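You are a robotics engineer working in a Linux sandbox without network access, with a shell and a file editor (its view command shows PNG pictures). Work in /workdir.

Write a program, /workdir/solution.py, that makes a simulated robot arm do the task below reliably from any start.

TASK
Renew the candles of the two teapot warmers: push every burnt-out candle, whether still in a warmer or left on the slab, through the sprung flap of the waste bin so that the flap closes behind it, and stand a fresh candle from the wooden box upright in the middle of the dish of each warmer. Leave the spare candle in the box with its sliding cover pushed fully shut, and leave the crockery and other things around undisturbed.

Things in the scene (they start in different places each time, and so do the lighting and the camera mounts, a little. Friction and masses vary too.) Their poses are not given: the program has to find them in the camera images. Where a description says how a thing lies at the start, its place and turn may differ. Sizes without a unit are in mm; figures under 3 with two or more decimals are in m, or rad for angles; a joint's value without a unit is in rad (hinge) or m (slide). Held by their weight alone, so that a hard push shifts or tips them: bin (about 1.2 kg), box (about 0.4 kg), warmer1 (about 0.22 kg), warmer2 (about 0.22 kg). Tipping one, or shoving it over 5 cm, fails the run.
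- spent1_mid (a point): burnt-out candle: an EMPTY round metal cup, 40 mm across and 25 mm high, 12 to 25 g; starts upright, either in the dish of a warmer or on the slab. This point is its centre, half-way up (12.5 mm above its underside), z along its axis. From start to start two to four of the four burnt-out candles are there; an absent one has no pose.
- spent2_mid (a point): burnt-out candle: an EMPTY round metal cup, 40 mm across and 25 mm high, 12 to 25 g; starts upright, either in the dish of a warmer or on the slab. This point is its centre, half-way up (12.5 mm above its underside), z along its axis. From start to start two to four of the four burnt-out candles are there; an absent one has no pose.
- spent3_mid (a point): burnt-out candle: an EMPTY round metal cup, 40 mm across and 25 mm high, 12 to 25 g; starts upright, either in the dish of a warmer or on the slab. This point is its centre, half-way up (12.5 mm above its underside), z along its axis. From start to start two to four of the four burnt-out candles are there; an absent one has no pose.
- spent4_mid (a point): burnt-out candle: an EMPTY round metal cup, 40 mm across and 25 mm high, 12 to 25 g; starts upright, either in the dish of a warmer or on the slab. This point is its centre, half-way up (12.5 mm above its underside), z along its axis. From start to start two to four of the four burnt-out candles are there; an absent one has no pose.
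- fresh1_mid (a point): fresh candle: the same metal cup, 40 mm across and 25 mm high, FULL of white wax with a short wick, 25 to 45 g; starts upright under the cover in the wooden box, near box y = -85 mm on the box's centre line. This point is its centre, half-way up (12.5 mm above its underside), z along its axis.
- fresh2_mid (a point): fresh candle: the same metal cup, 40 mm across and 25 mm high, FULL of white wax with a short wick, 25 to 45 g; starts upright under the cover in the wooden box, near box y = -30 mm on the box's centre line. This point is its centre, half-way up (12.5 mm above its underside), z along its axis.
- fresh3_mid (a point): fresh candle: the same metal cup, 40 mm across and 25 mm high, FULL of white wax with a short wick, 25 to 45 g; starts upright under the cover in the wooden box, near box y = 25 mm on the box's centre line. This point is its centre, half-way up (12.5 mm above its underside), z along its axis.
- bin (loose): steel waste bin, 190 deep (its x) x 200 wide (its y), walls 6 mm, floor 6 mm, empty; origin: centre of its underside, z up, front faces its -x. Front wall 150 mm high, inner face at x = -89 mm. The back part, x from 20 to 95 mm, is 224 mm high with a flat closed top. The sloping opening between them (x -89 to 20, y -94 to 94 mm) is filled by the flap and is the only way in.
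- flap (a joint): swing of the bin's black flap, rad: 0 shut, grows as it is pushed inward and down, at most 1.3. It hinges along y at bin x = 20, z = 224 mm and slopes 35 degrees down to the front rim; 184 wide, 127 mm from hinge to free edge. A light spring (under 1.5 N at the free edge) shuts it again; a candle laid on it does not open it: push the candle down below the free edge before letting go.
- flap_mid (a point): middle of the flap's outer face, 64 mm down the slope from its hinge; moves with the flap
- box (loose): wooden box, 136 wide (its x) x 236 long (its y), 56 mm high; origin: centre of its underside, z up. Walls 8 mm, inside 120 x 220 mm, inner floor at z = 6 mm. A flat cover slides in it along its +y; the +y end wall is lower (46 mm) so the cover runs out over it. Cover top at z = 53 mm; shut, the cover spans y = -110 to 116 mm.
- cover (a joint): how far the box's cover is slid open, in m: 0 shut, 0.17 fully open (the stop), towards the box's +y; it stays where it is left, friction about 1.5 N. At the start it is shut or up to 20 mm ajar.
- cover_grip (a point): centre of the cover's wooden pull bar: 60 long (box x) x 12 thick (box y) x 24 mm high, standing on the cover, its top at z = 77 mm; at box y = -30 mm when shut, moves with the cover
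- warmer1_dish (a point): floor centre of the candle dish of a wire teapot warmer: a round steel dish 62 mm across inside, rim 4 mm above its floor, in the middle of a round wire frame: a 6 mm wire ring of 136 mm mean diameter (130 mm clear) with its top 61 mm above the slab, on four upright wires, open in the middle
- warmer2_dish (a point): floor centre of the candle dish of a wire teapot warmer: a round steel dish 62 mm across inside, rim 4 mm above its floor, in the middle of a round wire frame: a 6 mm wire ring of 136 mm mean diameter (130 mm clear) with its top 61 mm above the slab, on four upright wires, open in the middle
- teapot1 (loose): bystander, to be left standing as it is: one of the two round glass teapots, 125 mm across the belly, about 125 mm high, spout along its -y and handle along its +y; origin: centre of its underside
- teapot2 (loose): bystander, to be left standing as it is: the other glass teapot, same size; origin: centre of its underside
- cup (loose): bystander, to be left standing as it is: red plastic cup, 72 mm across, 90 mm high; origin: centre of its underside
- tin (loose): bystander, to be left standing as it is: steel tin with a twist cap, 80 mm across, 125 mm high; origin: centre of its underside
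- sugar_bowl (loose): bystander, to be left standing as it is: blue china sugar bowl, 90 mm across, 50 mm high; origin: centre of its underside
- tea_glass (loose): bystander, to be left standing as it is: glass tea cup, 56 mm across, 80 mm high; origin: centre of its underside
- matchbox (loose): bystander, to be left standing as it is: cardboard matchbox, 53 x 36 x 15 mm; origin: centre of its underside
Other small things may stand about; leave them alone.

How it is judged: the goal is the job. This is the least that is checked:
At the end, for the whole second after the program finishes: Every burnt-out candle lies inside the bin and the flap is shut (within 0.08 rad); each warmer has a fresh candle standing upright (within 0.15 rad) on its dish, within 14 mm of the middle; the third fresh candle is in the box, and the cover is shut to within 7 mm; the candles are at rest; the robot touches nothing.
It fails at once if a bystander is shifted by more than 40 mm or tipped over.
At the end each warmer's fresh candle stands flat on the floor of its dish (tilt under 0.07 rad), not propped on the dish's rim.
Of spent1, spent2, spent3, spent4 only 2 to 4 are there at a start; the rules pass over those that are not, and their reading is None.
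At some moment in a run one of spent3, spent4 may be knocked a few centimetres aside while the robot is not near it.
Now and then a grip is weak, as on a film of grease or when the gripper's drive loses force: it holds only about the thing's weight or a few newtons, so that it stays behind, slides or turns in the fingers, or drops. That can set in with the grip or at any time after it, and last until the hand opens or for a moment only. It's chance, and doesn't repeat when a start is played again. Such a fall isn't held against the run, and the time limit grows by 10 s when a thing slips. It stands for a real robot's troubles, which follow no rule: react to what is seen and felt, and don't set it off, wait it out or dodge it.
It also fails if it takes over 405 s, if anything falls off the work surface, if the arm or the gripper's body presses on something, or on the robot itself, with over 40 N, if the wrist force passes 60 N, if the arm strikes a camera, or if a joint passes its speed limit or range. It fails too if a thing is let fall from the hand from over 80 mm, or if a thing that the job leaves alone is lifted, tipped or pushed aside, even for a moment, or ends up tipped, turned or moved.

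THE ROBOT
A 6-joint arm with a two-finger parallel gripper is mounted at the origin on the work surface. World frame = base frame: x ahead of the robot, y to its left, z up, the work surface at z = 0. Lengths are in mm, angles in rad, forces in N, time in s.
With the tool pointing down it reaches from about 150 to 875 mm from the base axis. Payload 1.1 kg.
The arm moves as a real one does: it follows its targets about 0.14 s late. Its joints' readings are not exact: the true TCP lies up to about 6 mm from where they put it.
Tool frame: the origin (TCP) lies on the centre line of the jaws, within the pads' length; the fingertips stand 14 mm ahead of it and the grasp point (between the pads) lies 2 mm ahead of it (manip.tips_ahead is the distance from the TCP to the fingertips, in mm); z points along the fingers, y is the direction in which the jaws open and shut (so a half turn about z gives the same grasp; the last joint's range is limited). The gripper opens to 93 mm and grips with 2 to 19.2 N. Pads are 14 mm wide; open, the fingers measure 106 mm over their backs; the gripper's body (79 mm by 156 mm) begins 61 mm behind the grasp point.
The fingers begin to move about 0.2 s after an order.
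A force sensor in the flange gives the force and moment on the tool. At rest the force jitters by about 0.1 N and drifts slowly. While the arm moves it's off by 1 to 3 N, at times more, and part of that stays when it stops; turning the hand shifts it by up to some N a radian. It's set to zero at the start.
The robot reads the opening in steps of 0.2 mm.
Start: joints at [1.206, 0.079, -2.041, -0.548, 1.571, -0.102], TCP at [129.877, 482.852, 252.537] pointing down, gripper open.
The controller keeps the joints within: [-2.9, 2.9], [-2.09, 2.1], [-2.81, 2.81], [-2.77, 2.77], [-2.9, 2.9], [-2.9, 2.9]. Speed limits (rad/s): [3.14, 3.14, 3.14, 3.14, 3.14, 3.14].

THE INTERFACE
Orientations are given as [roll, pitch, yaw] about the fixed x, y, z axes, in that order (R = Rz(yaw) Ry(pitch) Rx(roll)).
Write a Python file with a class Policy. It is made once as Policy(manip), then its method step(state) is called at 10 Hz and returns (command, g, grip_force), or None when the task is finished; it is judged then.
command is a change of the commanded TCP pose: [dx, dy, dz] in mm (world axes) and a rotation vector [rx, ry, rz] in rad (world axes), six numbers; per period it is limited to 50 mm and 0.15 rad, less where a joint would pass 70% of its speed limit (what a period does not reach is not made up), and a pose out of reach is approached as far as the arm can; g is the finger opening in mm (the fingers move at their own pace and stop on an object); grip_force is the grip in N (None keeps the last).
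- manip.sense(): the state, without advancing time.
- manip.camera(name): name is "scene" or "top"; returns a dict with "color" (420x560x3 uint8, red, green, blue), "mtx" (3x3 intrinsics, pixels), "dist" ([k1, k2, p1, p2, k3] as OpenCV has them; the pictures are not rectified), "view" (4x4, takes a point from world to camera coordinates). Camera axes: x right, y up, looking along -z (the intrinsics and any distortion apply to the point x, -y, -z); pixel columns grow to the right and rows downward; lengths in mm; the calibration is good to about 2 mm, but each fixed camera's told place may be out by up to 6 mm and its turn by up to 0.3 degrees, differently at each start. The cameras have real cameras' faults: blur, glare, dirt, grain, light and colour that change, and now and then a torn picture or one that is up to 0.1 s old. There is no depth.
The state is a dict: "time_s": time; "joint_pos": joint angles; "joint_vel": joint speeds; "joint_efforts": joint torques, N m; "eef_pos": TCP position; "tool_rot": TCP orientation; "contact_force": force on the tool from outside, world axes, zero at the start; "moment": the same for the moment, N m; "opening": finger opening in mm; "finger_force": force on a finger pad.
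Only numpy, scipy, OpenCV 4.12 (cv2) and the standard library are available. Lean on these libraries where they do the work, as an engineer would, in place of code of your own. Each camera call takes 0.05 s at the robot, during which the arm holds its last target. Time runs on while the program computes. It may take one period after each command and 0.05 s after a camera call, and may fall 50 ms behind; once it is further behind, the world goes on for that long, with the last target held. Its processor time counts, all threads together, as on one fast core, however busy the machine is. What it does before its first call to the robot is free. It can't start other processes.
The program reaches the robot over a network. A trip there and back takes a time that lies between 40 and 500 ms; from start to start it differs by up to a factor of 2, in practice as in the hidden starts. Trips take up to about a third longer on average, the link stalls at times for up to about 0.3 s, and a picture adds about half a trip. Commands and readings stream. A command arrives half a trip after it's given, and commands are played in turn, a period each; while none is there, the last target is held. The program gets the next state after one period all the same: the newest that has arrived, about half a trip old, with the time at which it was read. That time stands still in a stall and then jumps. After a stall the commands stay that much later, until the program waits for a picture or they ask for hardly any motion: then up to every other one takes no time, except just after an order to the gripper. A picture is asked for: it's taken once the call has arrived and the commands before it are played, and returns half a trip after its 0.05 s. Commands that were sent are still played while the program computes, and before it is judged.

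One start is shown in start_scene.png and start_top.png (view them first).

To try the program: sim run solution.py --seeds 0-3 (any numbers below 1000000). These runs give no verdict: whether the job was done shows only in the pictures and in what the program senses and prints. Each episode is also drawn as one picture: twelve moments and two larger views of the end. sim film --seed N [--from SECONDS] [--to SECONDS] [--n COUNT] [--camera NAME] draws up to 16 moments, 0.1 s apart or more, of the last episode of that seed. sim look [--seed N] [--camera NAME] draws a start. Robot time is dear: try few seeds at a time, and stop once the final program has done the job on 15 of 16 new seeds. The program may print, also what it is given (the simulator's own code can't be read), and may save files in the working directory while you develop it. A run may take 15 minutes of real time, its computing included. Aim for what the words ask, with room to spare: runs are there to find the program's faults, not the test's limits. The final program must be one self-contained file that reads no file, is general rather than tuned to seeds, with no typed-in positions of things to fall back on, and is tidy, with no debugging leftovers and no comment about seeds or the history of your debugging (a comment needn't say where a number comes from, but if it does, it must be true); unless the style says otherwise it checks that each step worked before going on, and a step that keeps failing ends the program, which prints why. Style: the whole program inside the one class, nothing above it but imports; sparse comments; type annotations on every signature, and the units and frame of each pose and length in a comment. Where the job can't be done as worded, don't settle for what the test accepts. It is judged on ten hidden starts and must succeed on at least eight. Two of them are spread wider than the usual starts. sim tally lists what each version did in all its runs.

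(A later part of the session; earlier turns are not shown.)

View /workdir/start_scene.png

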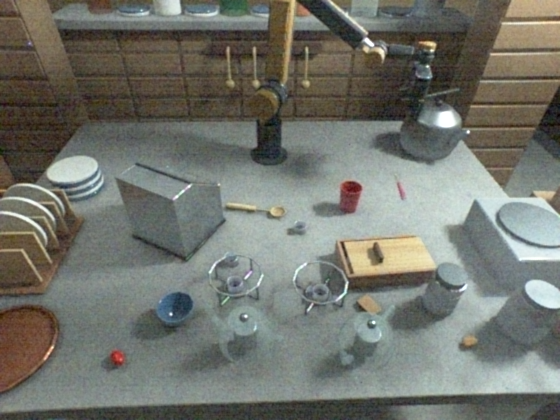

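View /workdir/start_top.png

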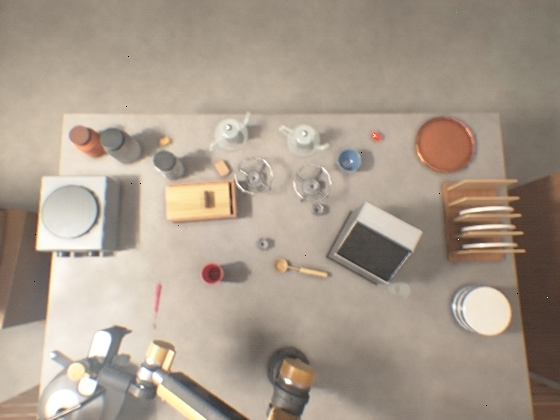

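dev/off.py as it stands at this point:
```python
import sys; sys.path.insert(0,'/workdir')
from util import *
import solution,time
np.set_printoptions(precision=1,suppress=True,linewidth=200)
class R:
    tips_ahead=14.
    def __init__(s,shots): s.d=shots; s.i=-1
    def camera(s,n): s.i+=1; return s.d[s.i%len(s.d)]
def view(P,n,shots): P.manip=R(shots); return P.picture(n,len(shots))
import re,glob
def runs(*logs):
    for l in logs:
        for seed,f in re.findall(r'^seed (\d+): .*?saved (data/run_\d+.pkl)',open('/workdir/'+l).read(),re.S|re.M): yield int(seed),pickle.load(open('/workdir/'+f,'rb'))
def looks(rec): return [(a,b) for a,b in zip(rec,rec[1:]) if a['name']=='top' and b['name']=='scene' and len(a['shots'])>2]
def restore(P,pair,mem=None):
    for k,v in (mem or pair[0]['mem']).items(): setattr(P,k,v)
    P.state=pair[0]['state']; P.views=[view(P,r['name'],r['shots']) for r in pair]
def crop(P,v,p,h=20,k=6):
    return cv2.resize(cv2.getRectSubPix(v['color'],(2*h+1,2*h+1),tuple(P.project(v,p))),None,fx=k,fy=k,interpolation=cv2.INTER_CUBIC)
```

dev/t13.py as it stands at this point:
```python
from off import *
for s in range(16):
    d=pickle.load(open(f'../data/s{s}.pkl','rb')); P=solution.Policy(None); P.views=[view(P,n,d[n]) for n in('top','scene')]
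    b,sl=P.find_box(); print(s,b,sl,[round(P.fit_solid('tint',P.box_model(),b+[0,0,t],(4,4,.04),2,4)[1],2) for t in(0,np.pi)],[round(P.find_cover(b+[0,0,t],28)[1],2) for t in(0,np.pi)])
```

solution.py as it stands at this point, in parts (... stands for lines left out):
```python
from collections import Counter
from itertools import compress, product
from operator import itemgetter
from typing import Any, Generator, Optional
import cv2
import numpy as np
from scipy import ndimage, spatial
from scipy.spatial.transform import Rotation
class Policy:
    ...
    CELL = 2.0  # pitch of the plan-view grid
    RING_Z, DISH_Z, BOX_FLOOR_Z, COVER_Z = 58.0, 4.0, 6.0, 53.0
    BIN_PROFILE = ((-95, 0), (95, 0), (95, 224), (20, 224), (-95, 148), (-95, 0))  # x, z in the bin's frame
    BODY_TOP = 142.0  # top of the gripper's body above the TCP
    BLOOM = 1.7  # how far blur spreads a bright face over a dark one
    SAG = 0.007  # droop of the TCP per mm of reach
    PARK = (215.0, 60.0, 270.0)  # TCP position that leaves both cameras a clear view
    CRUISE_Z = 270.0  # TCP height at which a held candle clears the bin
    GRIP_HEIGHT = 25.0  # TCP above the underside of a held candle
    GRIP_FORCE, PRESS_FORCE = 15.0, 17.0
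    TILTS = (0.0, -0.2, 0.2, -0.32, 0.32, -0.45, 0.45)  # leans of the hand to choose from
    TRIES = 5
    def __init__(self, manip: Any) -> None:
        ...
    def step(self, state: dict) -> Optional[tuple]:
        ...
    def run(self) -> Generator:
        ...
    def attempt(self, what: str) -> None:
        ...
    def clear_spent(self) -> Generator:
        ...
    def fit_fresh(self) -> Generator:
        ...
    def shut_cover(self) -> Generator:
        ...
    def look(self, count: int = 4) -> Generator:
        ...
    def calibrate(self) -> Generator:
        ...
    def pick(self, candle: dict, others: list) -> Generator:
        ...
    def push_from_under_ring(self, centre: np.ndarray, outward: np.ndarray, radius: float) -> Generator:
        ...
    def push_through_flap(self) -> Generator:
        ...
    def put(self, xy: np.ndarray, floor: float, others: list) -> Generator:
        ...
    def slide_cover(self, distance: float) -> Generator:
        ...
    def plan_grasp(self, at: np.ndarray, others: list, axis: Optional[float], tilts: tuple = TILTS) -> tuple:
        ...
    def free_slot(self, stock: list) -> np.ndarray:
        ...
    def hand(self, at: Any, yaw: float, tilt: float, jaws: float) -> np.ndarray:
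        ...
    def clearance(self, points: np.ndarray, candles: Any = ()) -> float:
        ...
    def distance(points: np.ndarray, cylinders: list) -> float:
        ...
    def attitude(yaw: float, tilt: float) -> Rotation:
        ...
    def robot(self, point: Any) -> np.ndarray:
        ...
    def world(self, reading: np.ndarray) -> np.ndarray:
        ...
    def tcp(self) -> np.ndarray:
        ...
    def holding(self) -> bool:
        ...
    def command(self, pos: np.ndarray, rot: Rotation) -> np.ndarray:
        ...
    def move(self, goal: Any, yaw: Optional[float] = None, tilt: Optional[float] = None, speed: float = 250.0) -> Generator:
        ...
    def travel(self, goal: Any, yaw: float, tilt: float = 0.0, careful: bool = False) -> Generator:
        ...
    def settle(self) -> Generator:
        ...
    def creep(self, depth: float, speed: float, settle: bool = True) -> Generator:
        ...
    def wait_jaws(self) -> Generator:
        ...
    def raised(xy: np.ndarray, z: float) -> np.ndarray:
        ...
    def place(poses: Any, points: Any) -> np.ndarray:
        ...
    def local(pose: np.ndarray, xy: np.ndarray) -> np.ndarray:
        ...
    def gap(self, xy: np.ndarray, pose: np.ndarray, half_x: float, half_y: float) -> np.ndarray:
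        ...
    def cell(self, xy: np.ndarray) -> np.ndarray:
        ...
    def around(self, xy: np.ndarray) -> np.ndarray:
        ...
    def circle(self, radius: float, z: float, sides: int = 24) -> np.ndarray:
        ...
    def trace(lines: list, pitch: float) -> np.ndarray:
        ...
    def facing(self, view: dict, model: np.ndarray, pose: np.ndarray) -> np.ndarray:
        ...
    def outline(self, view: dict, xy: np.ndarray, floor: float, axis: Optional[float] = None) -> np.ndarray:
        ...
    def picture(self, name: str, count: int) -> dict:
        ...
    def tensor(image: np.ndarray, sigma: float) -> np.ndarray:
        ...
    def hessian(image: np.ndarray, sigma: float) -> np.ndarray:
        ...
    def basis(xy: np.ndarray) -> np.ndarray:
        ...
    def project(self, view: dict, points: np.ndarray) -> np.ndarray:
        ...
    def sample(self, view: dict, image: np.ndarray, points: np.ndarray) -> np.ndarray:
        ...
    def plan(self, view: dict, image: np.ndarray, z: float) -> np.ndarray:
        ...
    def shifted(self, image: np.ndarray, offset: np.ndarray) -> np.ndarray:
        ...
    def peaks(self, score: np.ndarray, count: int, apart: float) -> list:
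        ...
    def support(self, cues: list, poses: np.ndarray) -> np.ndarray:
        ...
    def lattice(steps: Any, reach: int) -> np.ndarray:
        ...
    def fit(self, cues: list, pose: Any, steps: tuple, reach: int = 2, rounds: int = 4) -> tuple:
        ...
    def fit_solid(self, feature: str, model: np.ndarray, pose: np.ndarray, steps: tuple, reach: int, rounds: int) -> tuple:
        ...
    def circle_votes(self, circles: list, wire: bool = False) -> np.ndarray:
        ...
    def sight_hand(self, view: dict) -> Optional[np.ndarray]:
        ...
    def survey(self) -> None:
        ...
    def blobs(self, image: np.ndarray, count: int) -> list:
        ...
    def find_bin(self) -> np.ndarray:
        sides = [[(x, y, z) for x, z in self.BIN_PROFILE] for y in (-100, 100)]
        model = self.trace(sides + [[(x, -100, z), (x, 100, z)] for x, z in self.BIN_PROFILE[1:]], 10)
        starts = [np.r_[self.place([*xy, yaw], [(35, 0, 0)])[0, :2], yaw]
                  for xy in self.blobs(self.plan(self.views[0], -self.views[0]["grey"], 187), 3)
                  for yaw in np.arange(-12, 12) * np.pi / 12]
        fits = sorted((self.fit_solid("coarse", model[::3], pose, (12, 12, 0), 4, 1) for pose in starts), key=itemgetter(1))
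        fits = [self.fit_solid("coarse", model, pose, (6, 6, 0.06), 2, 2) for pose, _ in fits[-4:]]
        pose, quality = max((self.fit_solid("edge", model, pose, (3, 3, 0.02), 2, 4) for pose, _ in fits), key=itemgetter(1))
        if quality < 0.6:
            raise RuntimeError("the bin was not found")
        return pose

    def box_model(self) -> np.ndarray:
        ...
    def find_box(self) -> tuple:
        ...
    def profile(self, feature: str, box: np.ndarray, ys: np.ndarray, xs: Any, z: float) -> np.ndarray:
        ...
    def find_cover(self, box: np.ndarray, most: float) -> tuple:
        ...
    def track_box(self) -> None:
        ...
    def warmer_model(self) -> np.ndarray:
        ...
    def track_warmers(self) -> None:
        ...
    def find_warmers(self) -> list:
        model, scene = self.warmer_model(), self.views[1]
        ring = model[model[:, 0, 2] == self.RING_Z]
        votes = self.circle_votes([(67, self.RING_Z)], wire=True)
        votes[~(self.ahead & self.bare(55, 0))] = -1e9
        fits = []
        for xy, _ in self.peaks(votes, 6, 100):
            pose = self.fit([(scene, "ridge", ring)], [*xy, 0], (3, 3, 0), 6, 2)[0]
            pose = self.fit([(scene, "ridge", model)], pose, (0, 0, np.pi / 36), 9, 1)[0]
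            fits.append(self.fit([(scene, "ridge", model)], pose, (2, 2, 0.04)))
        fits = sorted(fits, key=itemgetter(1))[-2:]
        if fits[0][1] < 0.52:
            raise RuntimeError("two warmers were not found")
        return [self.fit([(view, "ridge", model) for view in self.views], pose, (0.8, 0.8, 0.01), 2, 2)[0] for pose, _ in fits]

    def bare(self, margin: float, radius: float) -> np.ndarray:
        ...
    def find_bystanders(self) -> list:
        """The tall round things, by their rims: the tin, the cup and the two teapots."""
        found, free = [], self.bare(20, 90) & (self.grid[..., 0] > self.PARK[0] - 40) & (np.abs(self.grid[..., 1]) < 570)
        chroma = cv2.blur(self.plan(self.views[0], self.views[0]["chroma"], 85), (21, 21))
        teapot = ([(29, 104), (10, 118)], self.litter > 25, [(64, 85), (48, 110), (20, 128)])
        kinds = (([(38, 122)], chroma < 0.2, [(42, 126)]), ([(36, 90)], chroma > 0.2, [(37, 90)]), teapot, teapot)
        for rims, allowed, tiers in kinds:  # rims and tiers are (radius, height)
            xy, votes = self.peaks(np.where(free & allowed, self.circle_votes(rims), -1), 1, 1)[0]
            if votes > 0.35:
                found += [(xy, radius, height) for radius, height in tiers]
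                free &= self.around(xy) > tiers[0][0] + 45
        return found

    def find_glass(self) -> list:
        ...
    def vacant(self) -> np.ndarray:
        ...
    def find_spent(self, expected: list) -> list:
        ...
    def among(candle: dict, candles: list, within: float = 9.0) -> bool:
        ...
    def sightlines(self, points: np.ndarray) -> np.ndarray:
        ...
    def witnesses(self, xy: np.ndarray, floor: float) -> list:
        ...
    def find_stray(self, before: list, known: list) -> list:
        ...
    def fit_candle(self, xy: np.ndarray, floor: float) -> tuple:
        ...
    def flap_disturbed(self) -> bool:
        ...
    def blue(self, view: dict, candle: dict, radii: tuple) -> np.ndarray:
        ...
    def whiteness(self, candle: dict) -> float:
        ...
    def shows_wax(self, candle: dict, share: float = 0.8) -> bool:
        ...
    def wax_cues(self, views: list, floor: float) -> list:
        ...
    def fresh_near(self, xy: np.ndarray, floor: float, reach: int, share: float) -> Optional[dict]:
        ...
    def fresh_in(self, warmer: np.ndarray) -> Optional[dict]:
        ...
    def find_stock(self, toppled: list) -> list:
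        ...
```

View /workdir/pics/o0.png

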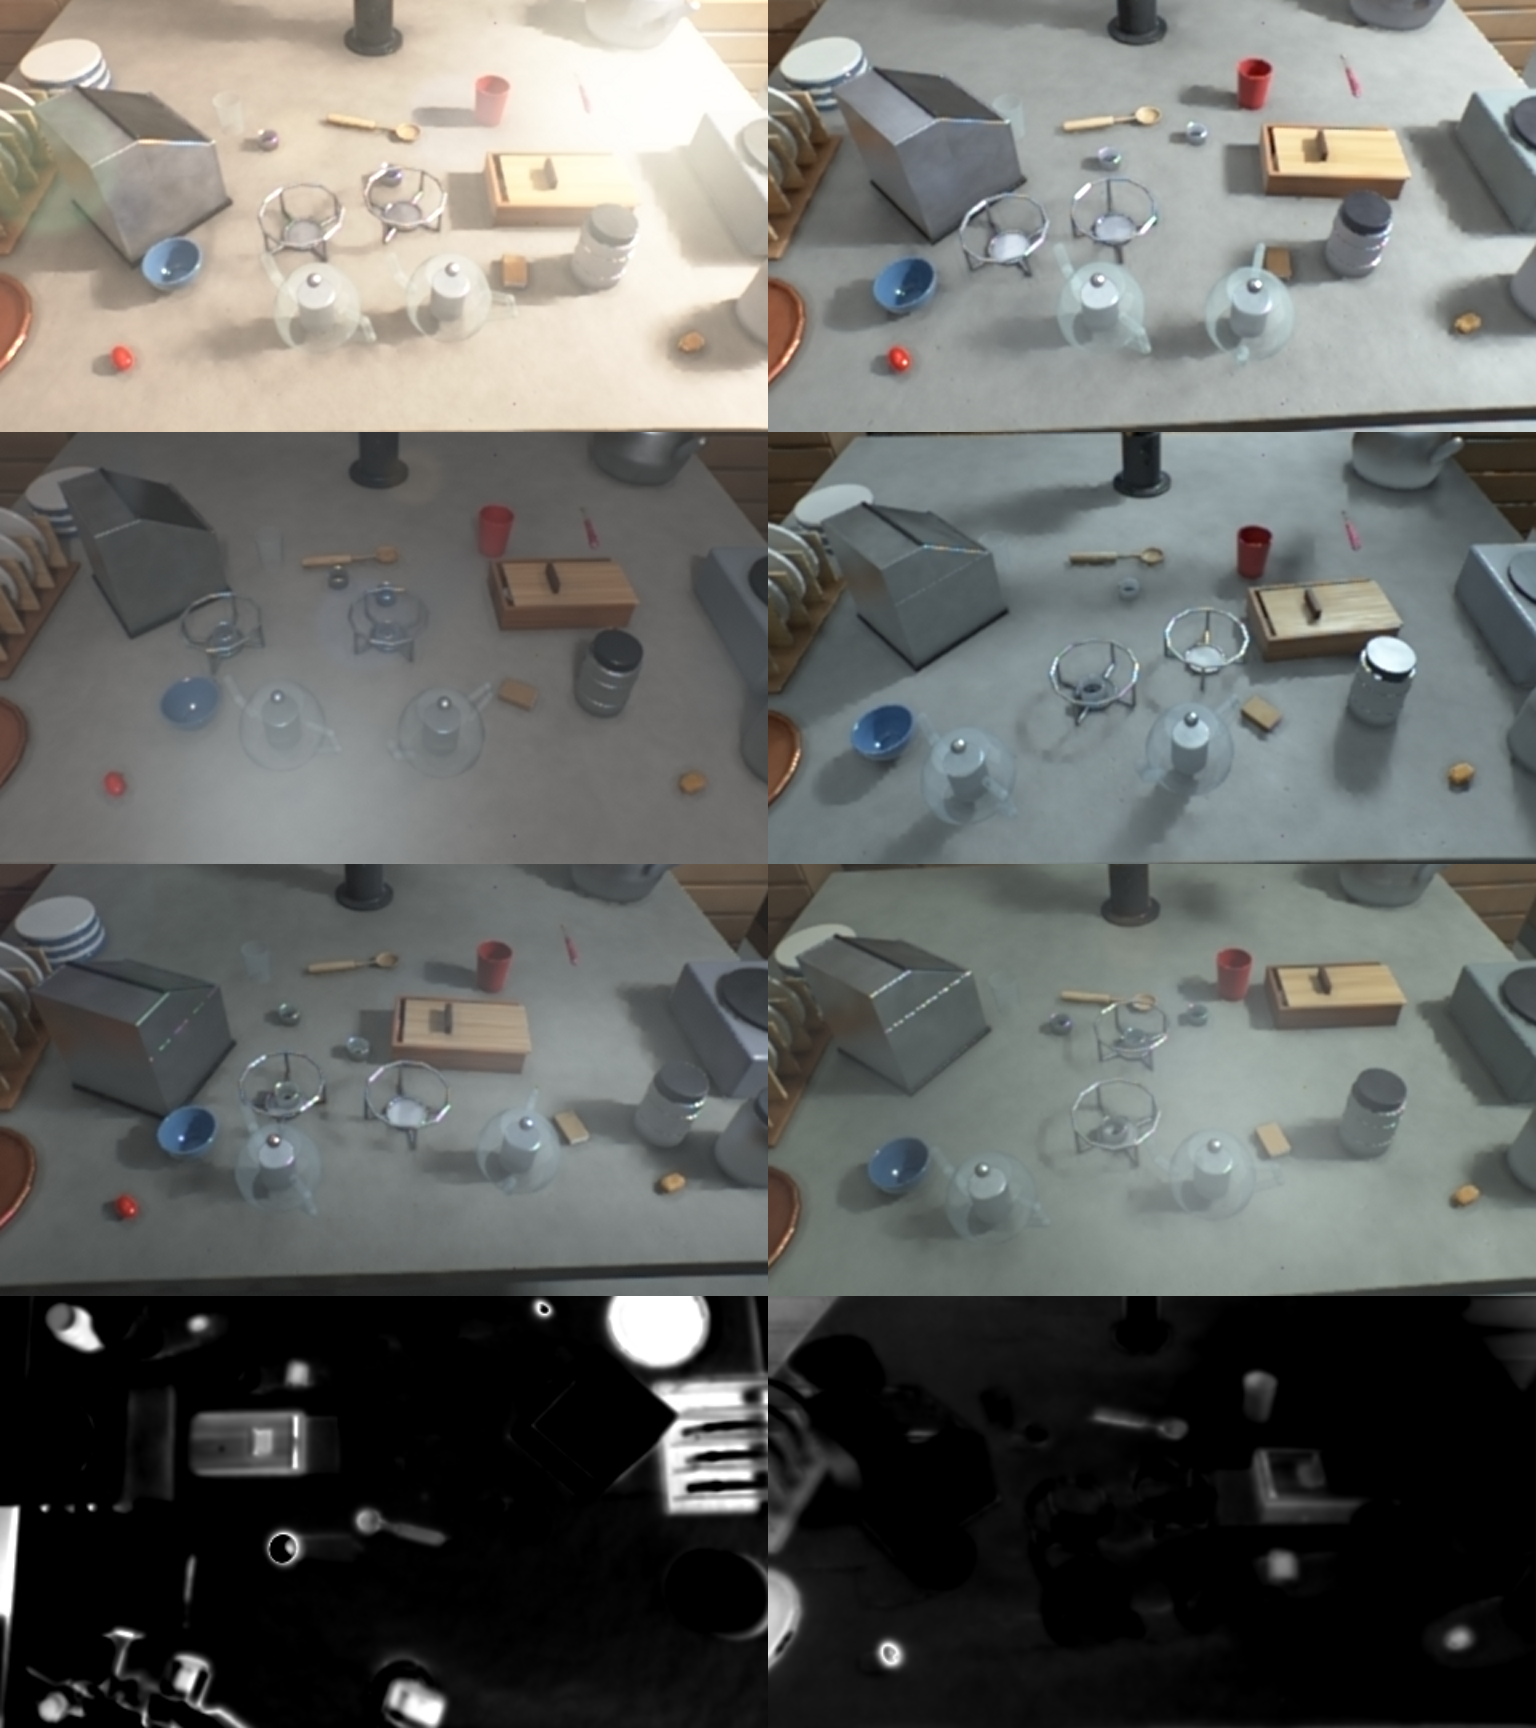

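```bash
cd /workdir/dev; cat > t26.py <<'E'
from off import *
from multiprocessing import Pool
import inspect
src=open('../solution.py').read()
src=src.replace('''        if quality < 0.6:
            raise RuntimeError("the bin''','''        self.o.append('bin %.2f'%quality)
        if 0:
            raise RuntimeError("the bin''')
src=re.sub(r'''        if quality < [\d.]+:
            raise RuntimeError\("the box''','''        self.o.append('box %.2f/%.2f m%.2f'%(quality,max([q for p,_,q in options if abs(np.sin((p[2]-pose[2])/2))>.1 or np.linalg.norm(p[:2]-pose[:2])>20]+[0]),self.find_cover(pose,28)[1]))
        if 0:
            raise RuntimeError("the box''',src)
src=src.replace('''        fits = sorted(fits, key=itemgetter(1))[-2:]
''','''        self.o.append('w '+str(np.round(sorted(f[1] for f in fits)[-3:],2).tolist()))
        fits = sorted(fits, key=itemgetter(1))[-2:]
''').replace('raise RuntimeError("two warmers were not found")','pass')
src=src.replace('''            if votes > 0.35:''','''            self.o.append('%.2f@%d,%d'%(votes,*xy))
            if votes > 0.35:''')
ns={}; exec(src,ns)
def one(s):
    d=pickle.load(open(f'../data/s{s}.pkl','rb')); P=ns['Policy'](None); P.o=[]; P.views=P.first=[view(P,n,d[n]) for n in('top','scene')]
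    t=time.process_time(); P.survey(); return s,'%.1fs'%(time.process_time()-t),*P.o,P.box.round(2).tolist(),P.bin.round(2).tolist()
for r in Pool(4).map(one,eval(sys.argv[1])): print(*r)
E
OMP_NUM_THREADS=1 python3 t26.py '[*range(16),*range(200,240)]'
```

```text
0 3.0s bin 1.03 box 2.04/1.10 m1.28 w [0.32, 0.88, 0.97] 1.04@734,354 1.03@286,272 0.67@772,92 0.67@834,-138 [554.5, 255.5, 0.05] [547.5, -384.94, -0.89]
1 3.1s bin 0.96 box 1.61/1.50 m0.65 w [0.33, 0.8, 0.84] 0.98@688,366 0.97@262,212 0.56@794,-152 0.50@750,134 [391.0, 304.0, -0.02] [402.06, -409.12, -0.29]
2 3.1s bin 0.90 box 2.78/1.62 m1.66 w [0.37, 0.81, 0.84] 1.15@730,314 1.05@304,234 0.68@778,-92 0.64@790,102 [479.0, 284.0, -0.1] [555.62, -379.37, -0.84]
3 3.3s bin 0.93 box 2.55/1.69 m1.40 w [0.27, 0.99, 1.07] 1.09@744,356 1.10@328,248 0.69@864,-126 0.64@784,130 [481.0, 275.5, -0.08] [485.81, -325.25, -0.57]
4 3.2s bin 1.05 box 2.50/1.60 m1.43 w [0.27, 0.85, 0.97] 1.09@680,348 1.02@300,246 0.76@796,-70 0.62@796,156 [494.5, 165.5, -0.08] [470.0, -397.81, -0.87]
5 3.3s bin 1.02 box 2.54/1.58 m1.61 w [0.31, 0.82, 0.93] 0.81@714,356 0.93@276,168 0.70@776,-94 0.68@768,84 [396.0, 346.0, -0.12] [450.5, -403.37, -0.74]
6 3.2s bin 1.02 box 2.10/1.33 m1.13 w [0.29, 0.74, 0.93] 1.14@706,364 1.06@286,262 0.66@860,220 0.56@796,-136 [460.5, 311.0, -0.04] [461.44, -425.5, -0.67]
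7 3.2s bin 0.97 box 1.90/1.32 m1.04 w [0.34, 0.86, 0.86] 1.08@732,330 1.08@324,260 0.69@806,-118 0.69@804,130 [478.5, 297.5, 0.08] [441.94, -430.0, -0.77]
8 3.1s bin 0.97 box 2.30/1.32 m1.43 w [0.33, 0.84, 1.06] 0.93@688,310 0.96@342,166 0.73@760,122 0.67@784,-86 [501.0, 287.5, -0.02] [482.06, -372.68, -0.43]
9 3.1s bin 1.10 box 1.73/1.05 m1.04 w [0.45, 0.86, 0.91] 0.91@684,354 1.00@320,270 0.59@836,-114 0.52@792,78 [510.0, 304.0, 0.11] [577.18, -268.68, -0.43]
10 3.1s bin 1.01 box 2.04/1.13 m1.15 w [0.24, 0.77, 0.9] 1.05@722,358 1.09@352,230 0.69@812,100 0.59@830,-140 [474.5, 343.5, 0.08] [469.87, -404.37, -0.81]
11 3.0s bin 0.98 box 1.91/1.31 m1.15 w [0.31, 0.81, 0.93] 0.82@714,390 1.07@264,180 0.54@800,-146 0.50@800,-330 [417.5, 306.5, -0.09] [403.62, -315.31, -0.89]
12 3.1s bin 1.02 box 1.63/1.25 m0.74 w [0.35, 0.75, 0.86] 1.00@722,396 1.07@296,268 0.81@804,-140 0.68@804,86 [561.5, 321.0, -0.11] [446.12, -372.75, -0.8]
13 3.3s bin 1.05 box 2.23/1.58 m1.19 w [0.37, 0.77, 0.95] 0.95@772,-98 1.00@258,216 0.65@808,126 0.43@532,-76 [392.0, 253.0, -0.12] [506.5, -410.0, -0.74]
14 3.4s bin 0.96 box 1.78/1.36 m0.92 w [0.31, 0.97, 1.03] 1.01@668,318 1.08@292,208 0.66@754,-112 0.53@778,148 [504.5, 380.5, 0.05] [508.18, -379.68, -0.38]
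15 3.5s bin 0.94 box 2.21/1.44 m1.17 w [0.32, 0.79, 0.84] 1.03@706,372 1.06@314,268 0.78@804,134 0.73@804,-112 [504.5, 253.5, -0.04] [511.12, -370.12, -0.88]
200 3.1s bin 1.02 box 2.20/1.51 m1.30 w [0.25, 0.81, 0.88] 0.97@666,314 0.96@292,190 0.84@800,-118 0.72@786,122 [399.5, 379.0, -0.03] [460.37, -399.25, -0.8]
201 3.2s bin 1.04 box 2.38/1.59 m1.31 w [0.24, 0.81, 0.85] 1.06@736,390 1.06@306,240 0.73@800,-94 0.68@784,120 [468.0, 320.5, 0.01] [465.31, -362.38, -0.56]
202 3.2s bin 0.77 box 2.03/1.09 m1.20 w [0.32, 0.84, 0.89] 0.99@746,370 0.96@290,232 0.63@830,-90 0.61@794,108 [564.5, 341.0, 0.08] [562.06, -368.38, -0.48]
203 3.3s bin 0.96 box 0.97/0.76 m0.54 w [0.28, 0.93, 0.97] 0.96@706,360 1.05@318,244 0.63@804,-74 0.63@784,120 [541.0, 263.0, 3.12] [557.5, -399.75, -0.76]
204 3.1s bin 1.04 box 2.34/1.24 m1.45 w [0.27, 0.93, 1.01] 1.05@702,340 1.07@330,234 0.66@826,62 0.63@786,-122 [491.5, 249.5, -0.06] [488.25, -409.87, -0.78]
205 3.5s bin 1.16 box 2.35/1.37 m1.42 w [0.35, 0.84, 0.95] 0.91@712,322 0.99@300,236 0.69@808,-64 0.60@406,100 [509.5, 335.0, -0.1] [504.75, -359.12, -0.8]
206 3.3s bin 1.08 box 2.18/1.37 m1.25 w [0.31, 0.79, 0.85] 1.06@716,330 1.11@358,264 0.73@800,-136 0.67@800,82 [549.5, 283.0, 0.09] [541.12, -397.75, -0.71]
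207 3.4s bin 1.02 box 1.81/1.54 m0.88 w [0.29, 1.22, 1.23] 0.91@738,362 1.00@344,244 0.72@796,88 0.69@826,-192 [587.5, 268.0, -0.06] [513.19, -431.38, -0.56]
208 3.4s bin 1.01 box 1.85/1.34 m0.95 w [0.35, 0.85, 0.96] 0.98@716,310 1.13@308,200 0.64@818,-84 0.59@792,116 [513.5, 292.5, 0.11] [498.56, -388.25, -0.58]
209 3.4s bin 0.79 box 1.48/1.19 m0.60 w [0.25, 0.52, 0.62] 1.14@686,366 0.92@300,240 0.91@784,98 0.84@776,-128 [463.5, 339.5, 0.04] [434.0, -420.62, -0.94]
210 3.3s bin 0.94 box 1.98/1.44 m1.04 w [0.25, 0.91, 0.94] 0.99@724,324 1.06@326,214 0.75@794,76 0.69@794,-118 [456.5, 316.0, -0.01] [438.44, -295.12, -0.52]
211 3.1s bin 0.87 box 2.04/1.24 m1.27 w [0.29, 0.8, 0.83] 0.93@720,350 1.05@306,256 0.63@850,-128 0.59@802,30 [523.5, 357.0, 0.01] [548.93, -422.43, -0.51]
212 3.1s bin 0.94 box 2.22/1.42 m1.28 w [0.29, 0.95, 1.01] 0.98@744,374 1.06@352,260 0.76@824,-68 0.66@804,132 [590.5, 274.5, 0.02] [578.06, -367.5, -0.44]
213 3.2s bin 0.94 box 1.38/1.08 m0.67 w [0.26, 0.9, 0.92] 0.85@710,370 0.95@272,256 0.76@798,-118 0.65@776,82 [433.0, 375.5, -0.14] [429.25, -370.87, -0.68]
214 3.0s bin 0.89 box 1.81/1.16 m1.03 w [0.28, 0.92, 0.96] 1.03@724,388 1.08@294,170 0.60@794,-116 0.51@756,70 [468.0, 344.0, -0.1] [432.81, -427.5, -0.37]
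215 3.0s bin 0.93 box 1.43/1.09 m0.67 w [0.27, 0.9, 0.99] 0.89@714,344 1.07@344,194 0.66@778,-124 0.66@860,94 [513.5, 330.0, 0.02] [523.94, -371.88, -0.4]
216 3.3s bin 0.96 box 2.27/1.36 m1.30 w [0.28, 0.81, 0.86] 1.02@696,326 0.97@340,172 0.72@776,-106 0.61@776,116 [532.5, 377.0, -0.02] [554.56, -423.88, -0.53]
217 3.4s bin 0.99 box 1.88/1.14 m1.11 w [0.28, 1.04, 1.04] 1.05@714,380 1.05@306,192 0.68@762,-164 0.61@784,132 [488.0, 321.0, 0.05] [452.31, -423.56, -0.51]
218 3.2s bin 0.82 box 1.67/1.48 m0.76 w [0.25, 0.8, 0.89] 0.98@698,380 1.09@290,248 0.69@786,110 0.66@794,-98 [457.0, 358.5, -0.1] [487.31, -421.25, -0.53]
219 2.8s bin 1.06 box 1.46/1.23 m0.80 w [0.34, 0.76, 0.88] 0.90@706,400 0.92@292,202 0.65@840,-94 0.62@794,132 [471.5, 342.5, -0.07] [514.31, -321.31, -0.31]
220 3.5s bin 0.83 box 2.33/1.27 m1.32 w [0.27, 0.88, 0.91] 0.93@688,346 1.08@306,240 0.75@806,-54 0.71@744,110 [507.0, 345.0, 0.12] [529.06, -401.06, -0.35]
221 3.3s bin 0.77 box 2.03/1.34 m1.04 w [0.26, 0.76, 0.9] 0.92@732,392 1.06@306,212 0.76@808,50 0.71@838,-182 [511.5, 346.5, -0.08] [532.56, -384.0, -0.5]
222 3.2s bin 0.92 box 2.36/1.62 m1.17 w [0.41, 0.88, 0.91] 1.06@734,342 1.00@284,222 0.66@798,-142 0.65@784,88 [510.0, 218.5, 0.01] [445.56, -425.31, -0.38]
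223 3.4s bin 0.91 box 1.79/1.16 m1.03 w [0.2, 0.83, 0.84] 0.96@742,372 1.04@344,174 0.67@856,24 0.65@794,-216 [565.0, 377.5, 0.03] [475.94, -320.5, -0.72]
224 3.0s bin 1.03 box 2.14/1.08 m1.34 w [0.42, 0.94, 1.11] 0.87@684,382 1.06@340,188 0.68@728,-102 0.63@766,84 [493.0, 373.0, 0.09] [500.62, -417.81, -0.85]
225 3.0s bin 0.93 box 2.50/1.47 m1.56 w [0.39, 0.92, 1.01] 0.95@690,368 1.09@344,246 0.72@786,132 0.70@748,-86 [514.5, 275.5, 0.03] [486.75, -347.5, -0.76]
226 3.1s bin 0.90 box 1.84/1.10 m1.03 w [0.24, 0.54, 0.73] 0.81@734,484 1.03@360,262 0.70@824,-130 0.65@804,228 [530.0, 161.0, -0.12] [573.06, -378.68, -0.4]
227 3.0s bin 1.19 box 1.58/1.52 m0.54 w [0.42, 1.04, 1.06] 1.05@686,332 1.08@294,244 0.72@796,-146 0.68@766,114 [502.5, 374.0, 0.1] [491.44, -338.75, -0.68]
228 3.2s bin 0.49 box 1.83/1.31 m1.00 w [0.26, 0.96, 1.15] 1.08@712,370 0.83@354,232 0.69@814,70 0.68@846,-236 [532.0, 319.5, 0.11] [565.88, -479.0, 2.4]
229 3.2s bin 0.99 box 1.95/1.33 m0.98 w [0.28, 0.53, 0.91] 0.94@742,374 0.96@324,188 0.70@834,-138 0.62@806,124 [404.0, 379.5, -0.03] [438.25, -319.0, -0.73]
230 3.2s bin 0.92 box 2.19/1.49 m1.30 w [0.31, 0.83, 0.97] 1.10@720,348 1.00@350,220 0.75@794,-120 0.68@794,68 [479.5, 359.5, 0.09] [465.56, -402.81, -0.3]
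231 3.4s bin 1.03 box 1.66/1.14 m0.99 w [0.27, 0.75, 0.99] 1.04@660,358 1.04@306,200 0.61@796,156 0.59@792,-90 [476.5, 282.0, -0.08] [474.75, -433.5, -0.66]
232 3.4s bin 1.08 box 2.00/1.40 m1.06 w [0.35, 0.92, 0.96] 1.10@724,320 1.03@278,214 0.68@824,80 0.61@820,-116 [485.0, 261.5, -0.05] [511.5, -300.75, -0.74]
233 3.4s bin 1.00 box 1.87/1.34 m1.13 w [0.28, 0.69, 0.77] 1.10@718,348 0.99@338,200 0.61@812,-218 0.53@796,94 [394.5, 378.5, -0.02] [436.75, -434.0, -0.62]
234 3.5s bin 0.88 box 1.59/1.23 m0.78 w [0.35, 0.78, 0.88] 0.82@680,322 1.04@304,182 0.77@792,-108 0.71@800,126 [513.5, 353.0, -0.09] [523.37, -385.37, -0.71]
235 3.4s bin 1.00 box 2.06/1.47 m1.07 w [0.32, 0.82, 0.89] 0.93@712,328 1.02@294,202 0.67@784,78 0.66@756,-120 [460.5, 232.0, -0.04] [465.38, -393.31, -0.85]
236 3.5s bin 0.86 box 1.48/1.32 m0.76 w [0.3, 0.8, 0.92] 0.72@700,360 1.06@304,200 0.73@742,-114 0.65@810,92 [519.5, 337.0, 0.02] [487.68, -363.81, -0.47]
237 3.8s bin 1.11 box 1.75/1.39 m0.85 w [0.33, 0.92, 0.98] 1.10@708,348 1.11@286,266 0.56@794,-140 0.54@768,90 [508.0, 270.5, -0.06] [506.94, -354.75, -0.43]
238 3.7s bin 0.93 box 2.05/1.43 m1.02 w [0.42, 0.87, 1.0] 1.09@738,328 1.11@318,172 0.68@788,-66 0.63@432,50 [501.0, 307.0, -0.05] [430.31, -338.0, -0.54]
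239 3.4s bin 0.92 box 1.51/0.88 m0.95 w [0.33, 0.83, 0.95] 0.92@672,352 1.08@304,190 0.49@820,132 0.45@810,-340 [511.5, 353.0, -0.12] [464.75, -405.0, -0.66]
```

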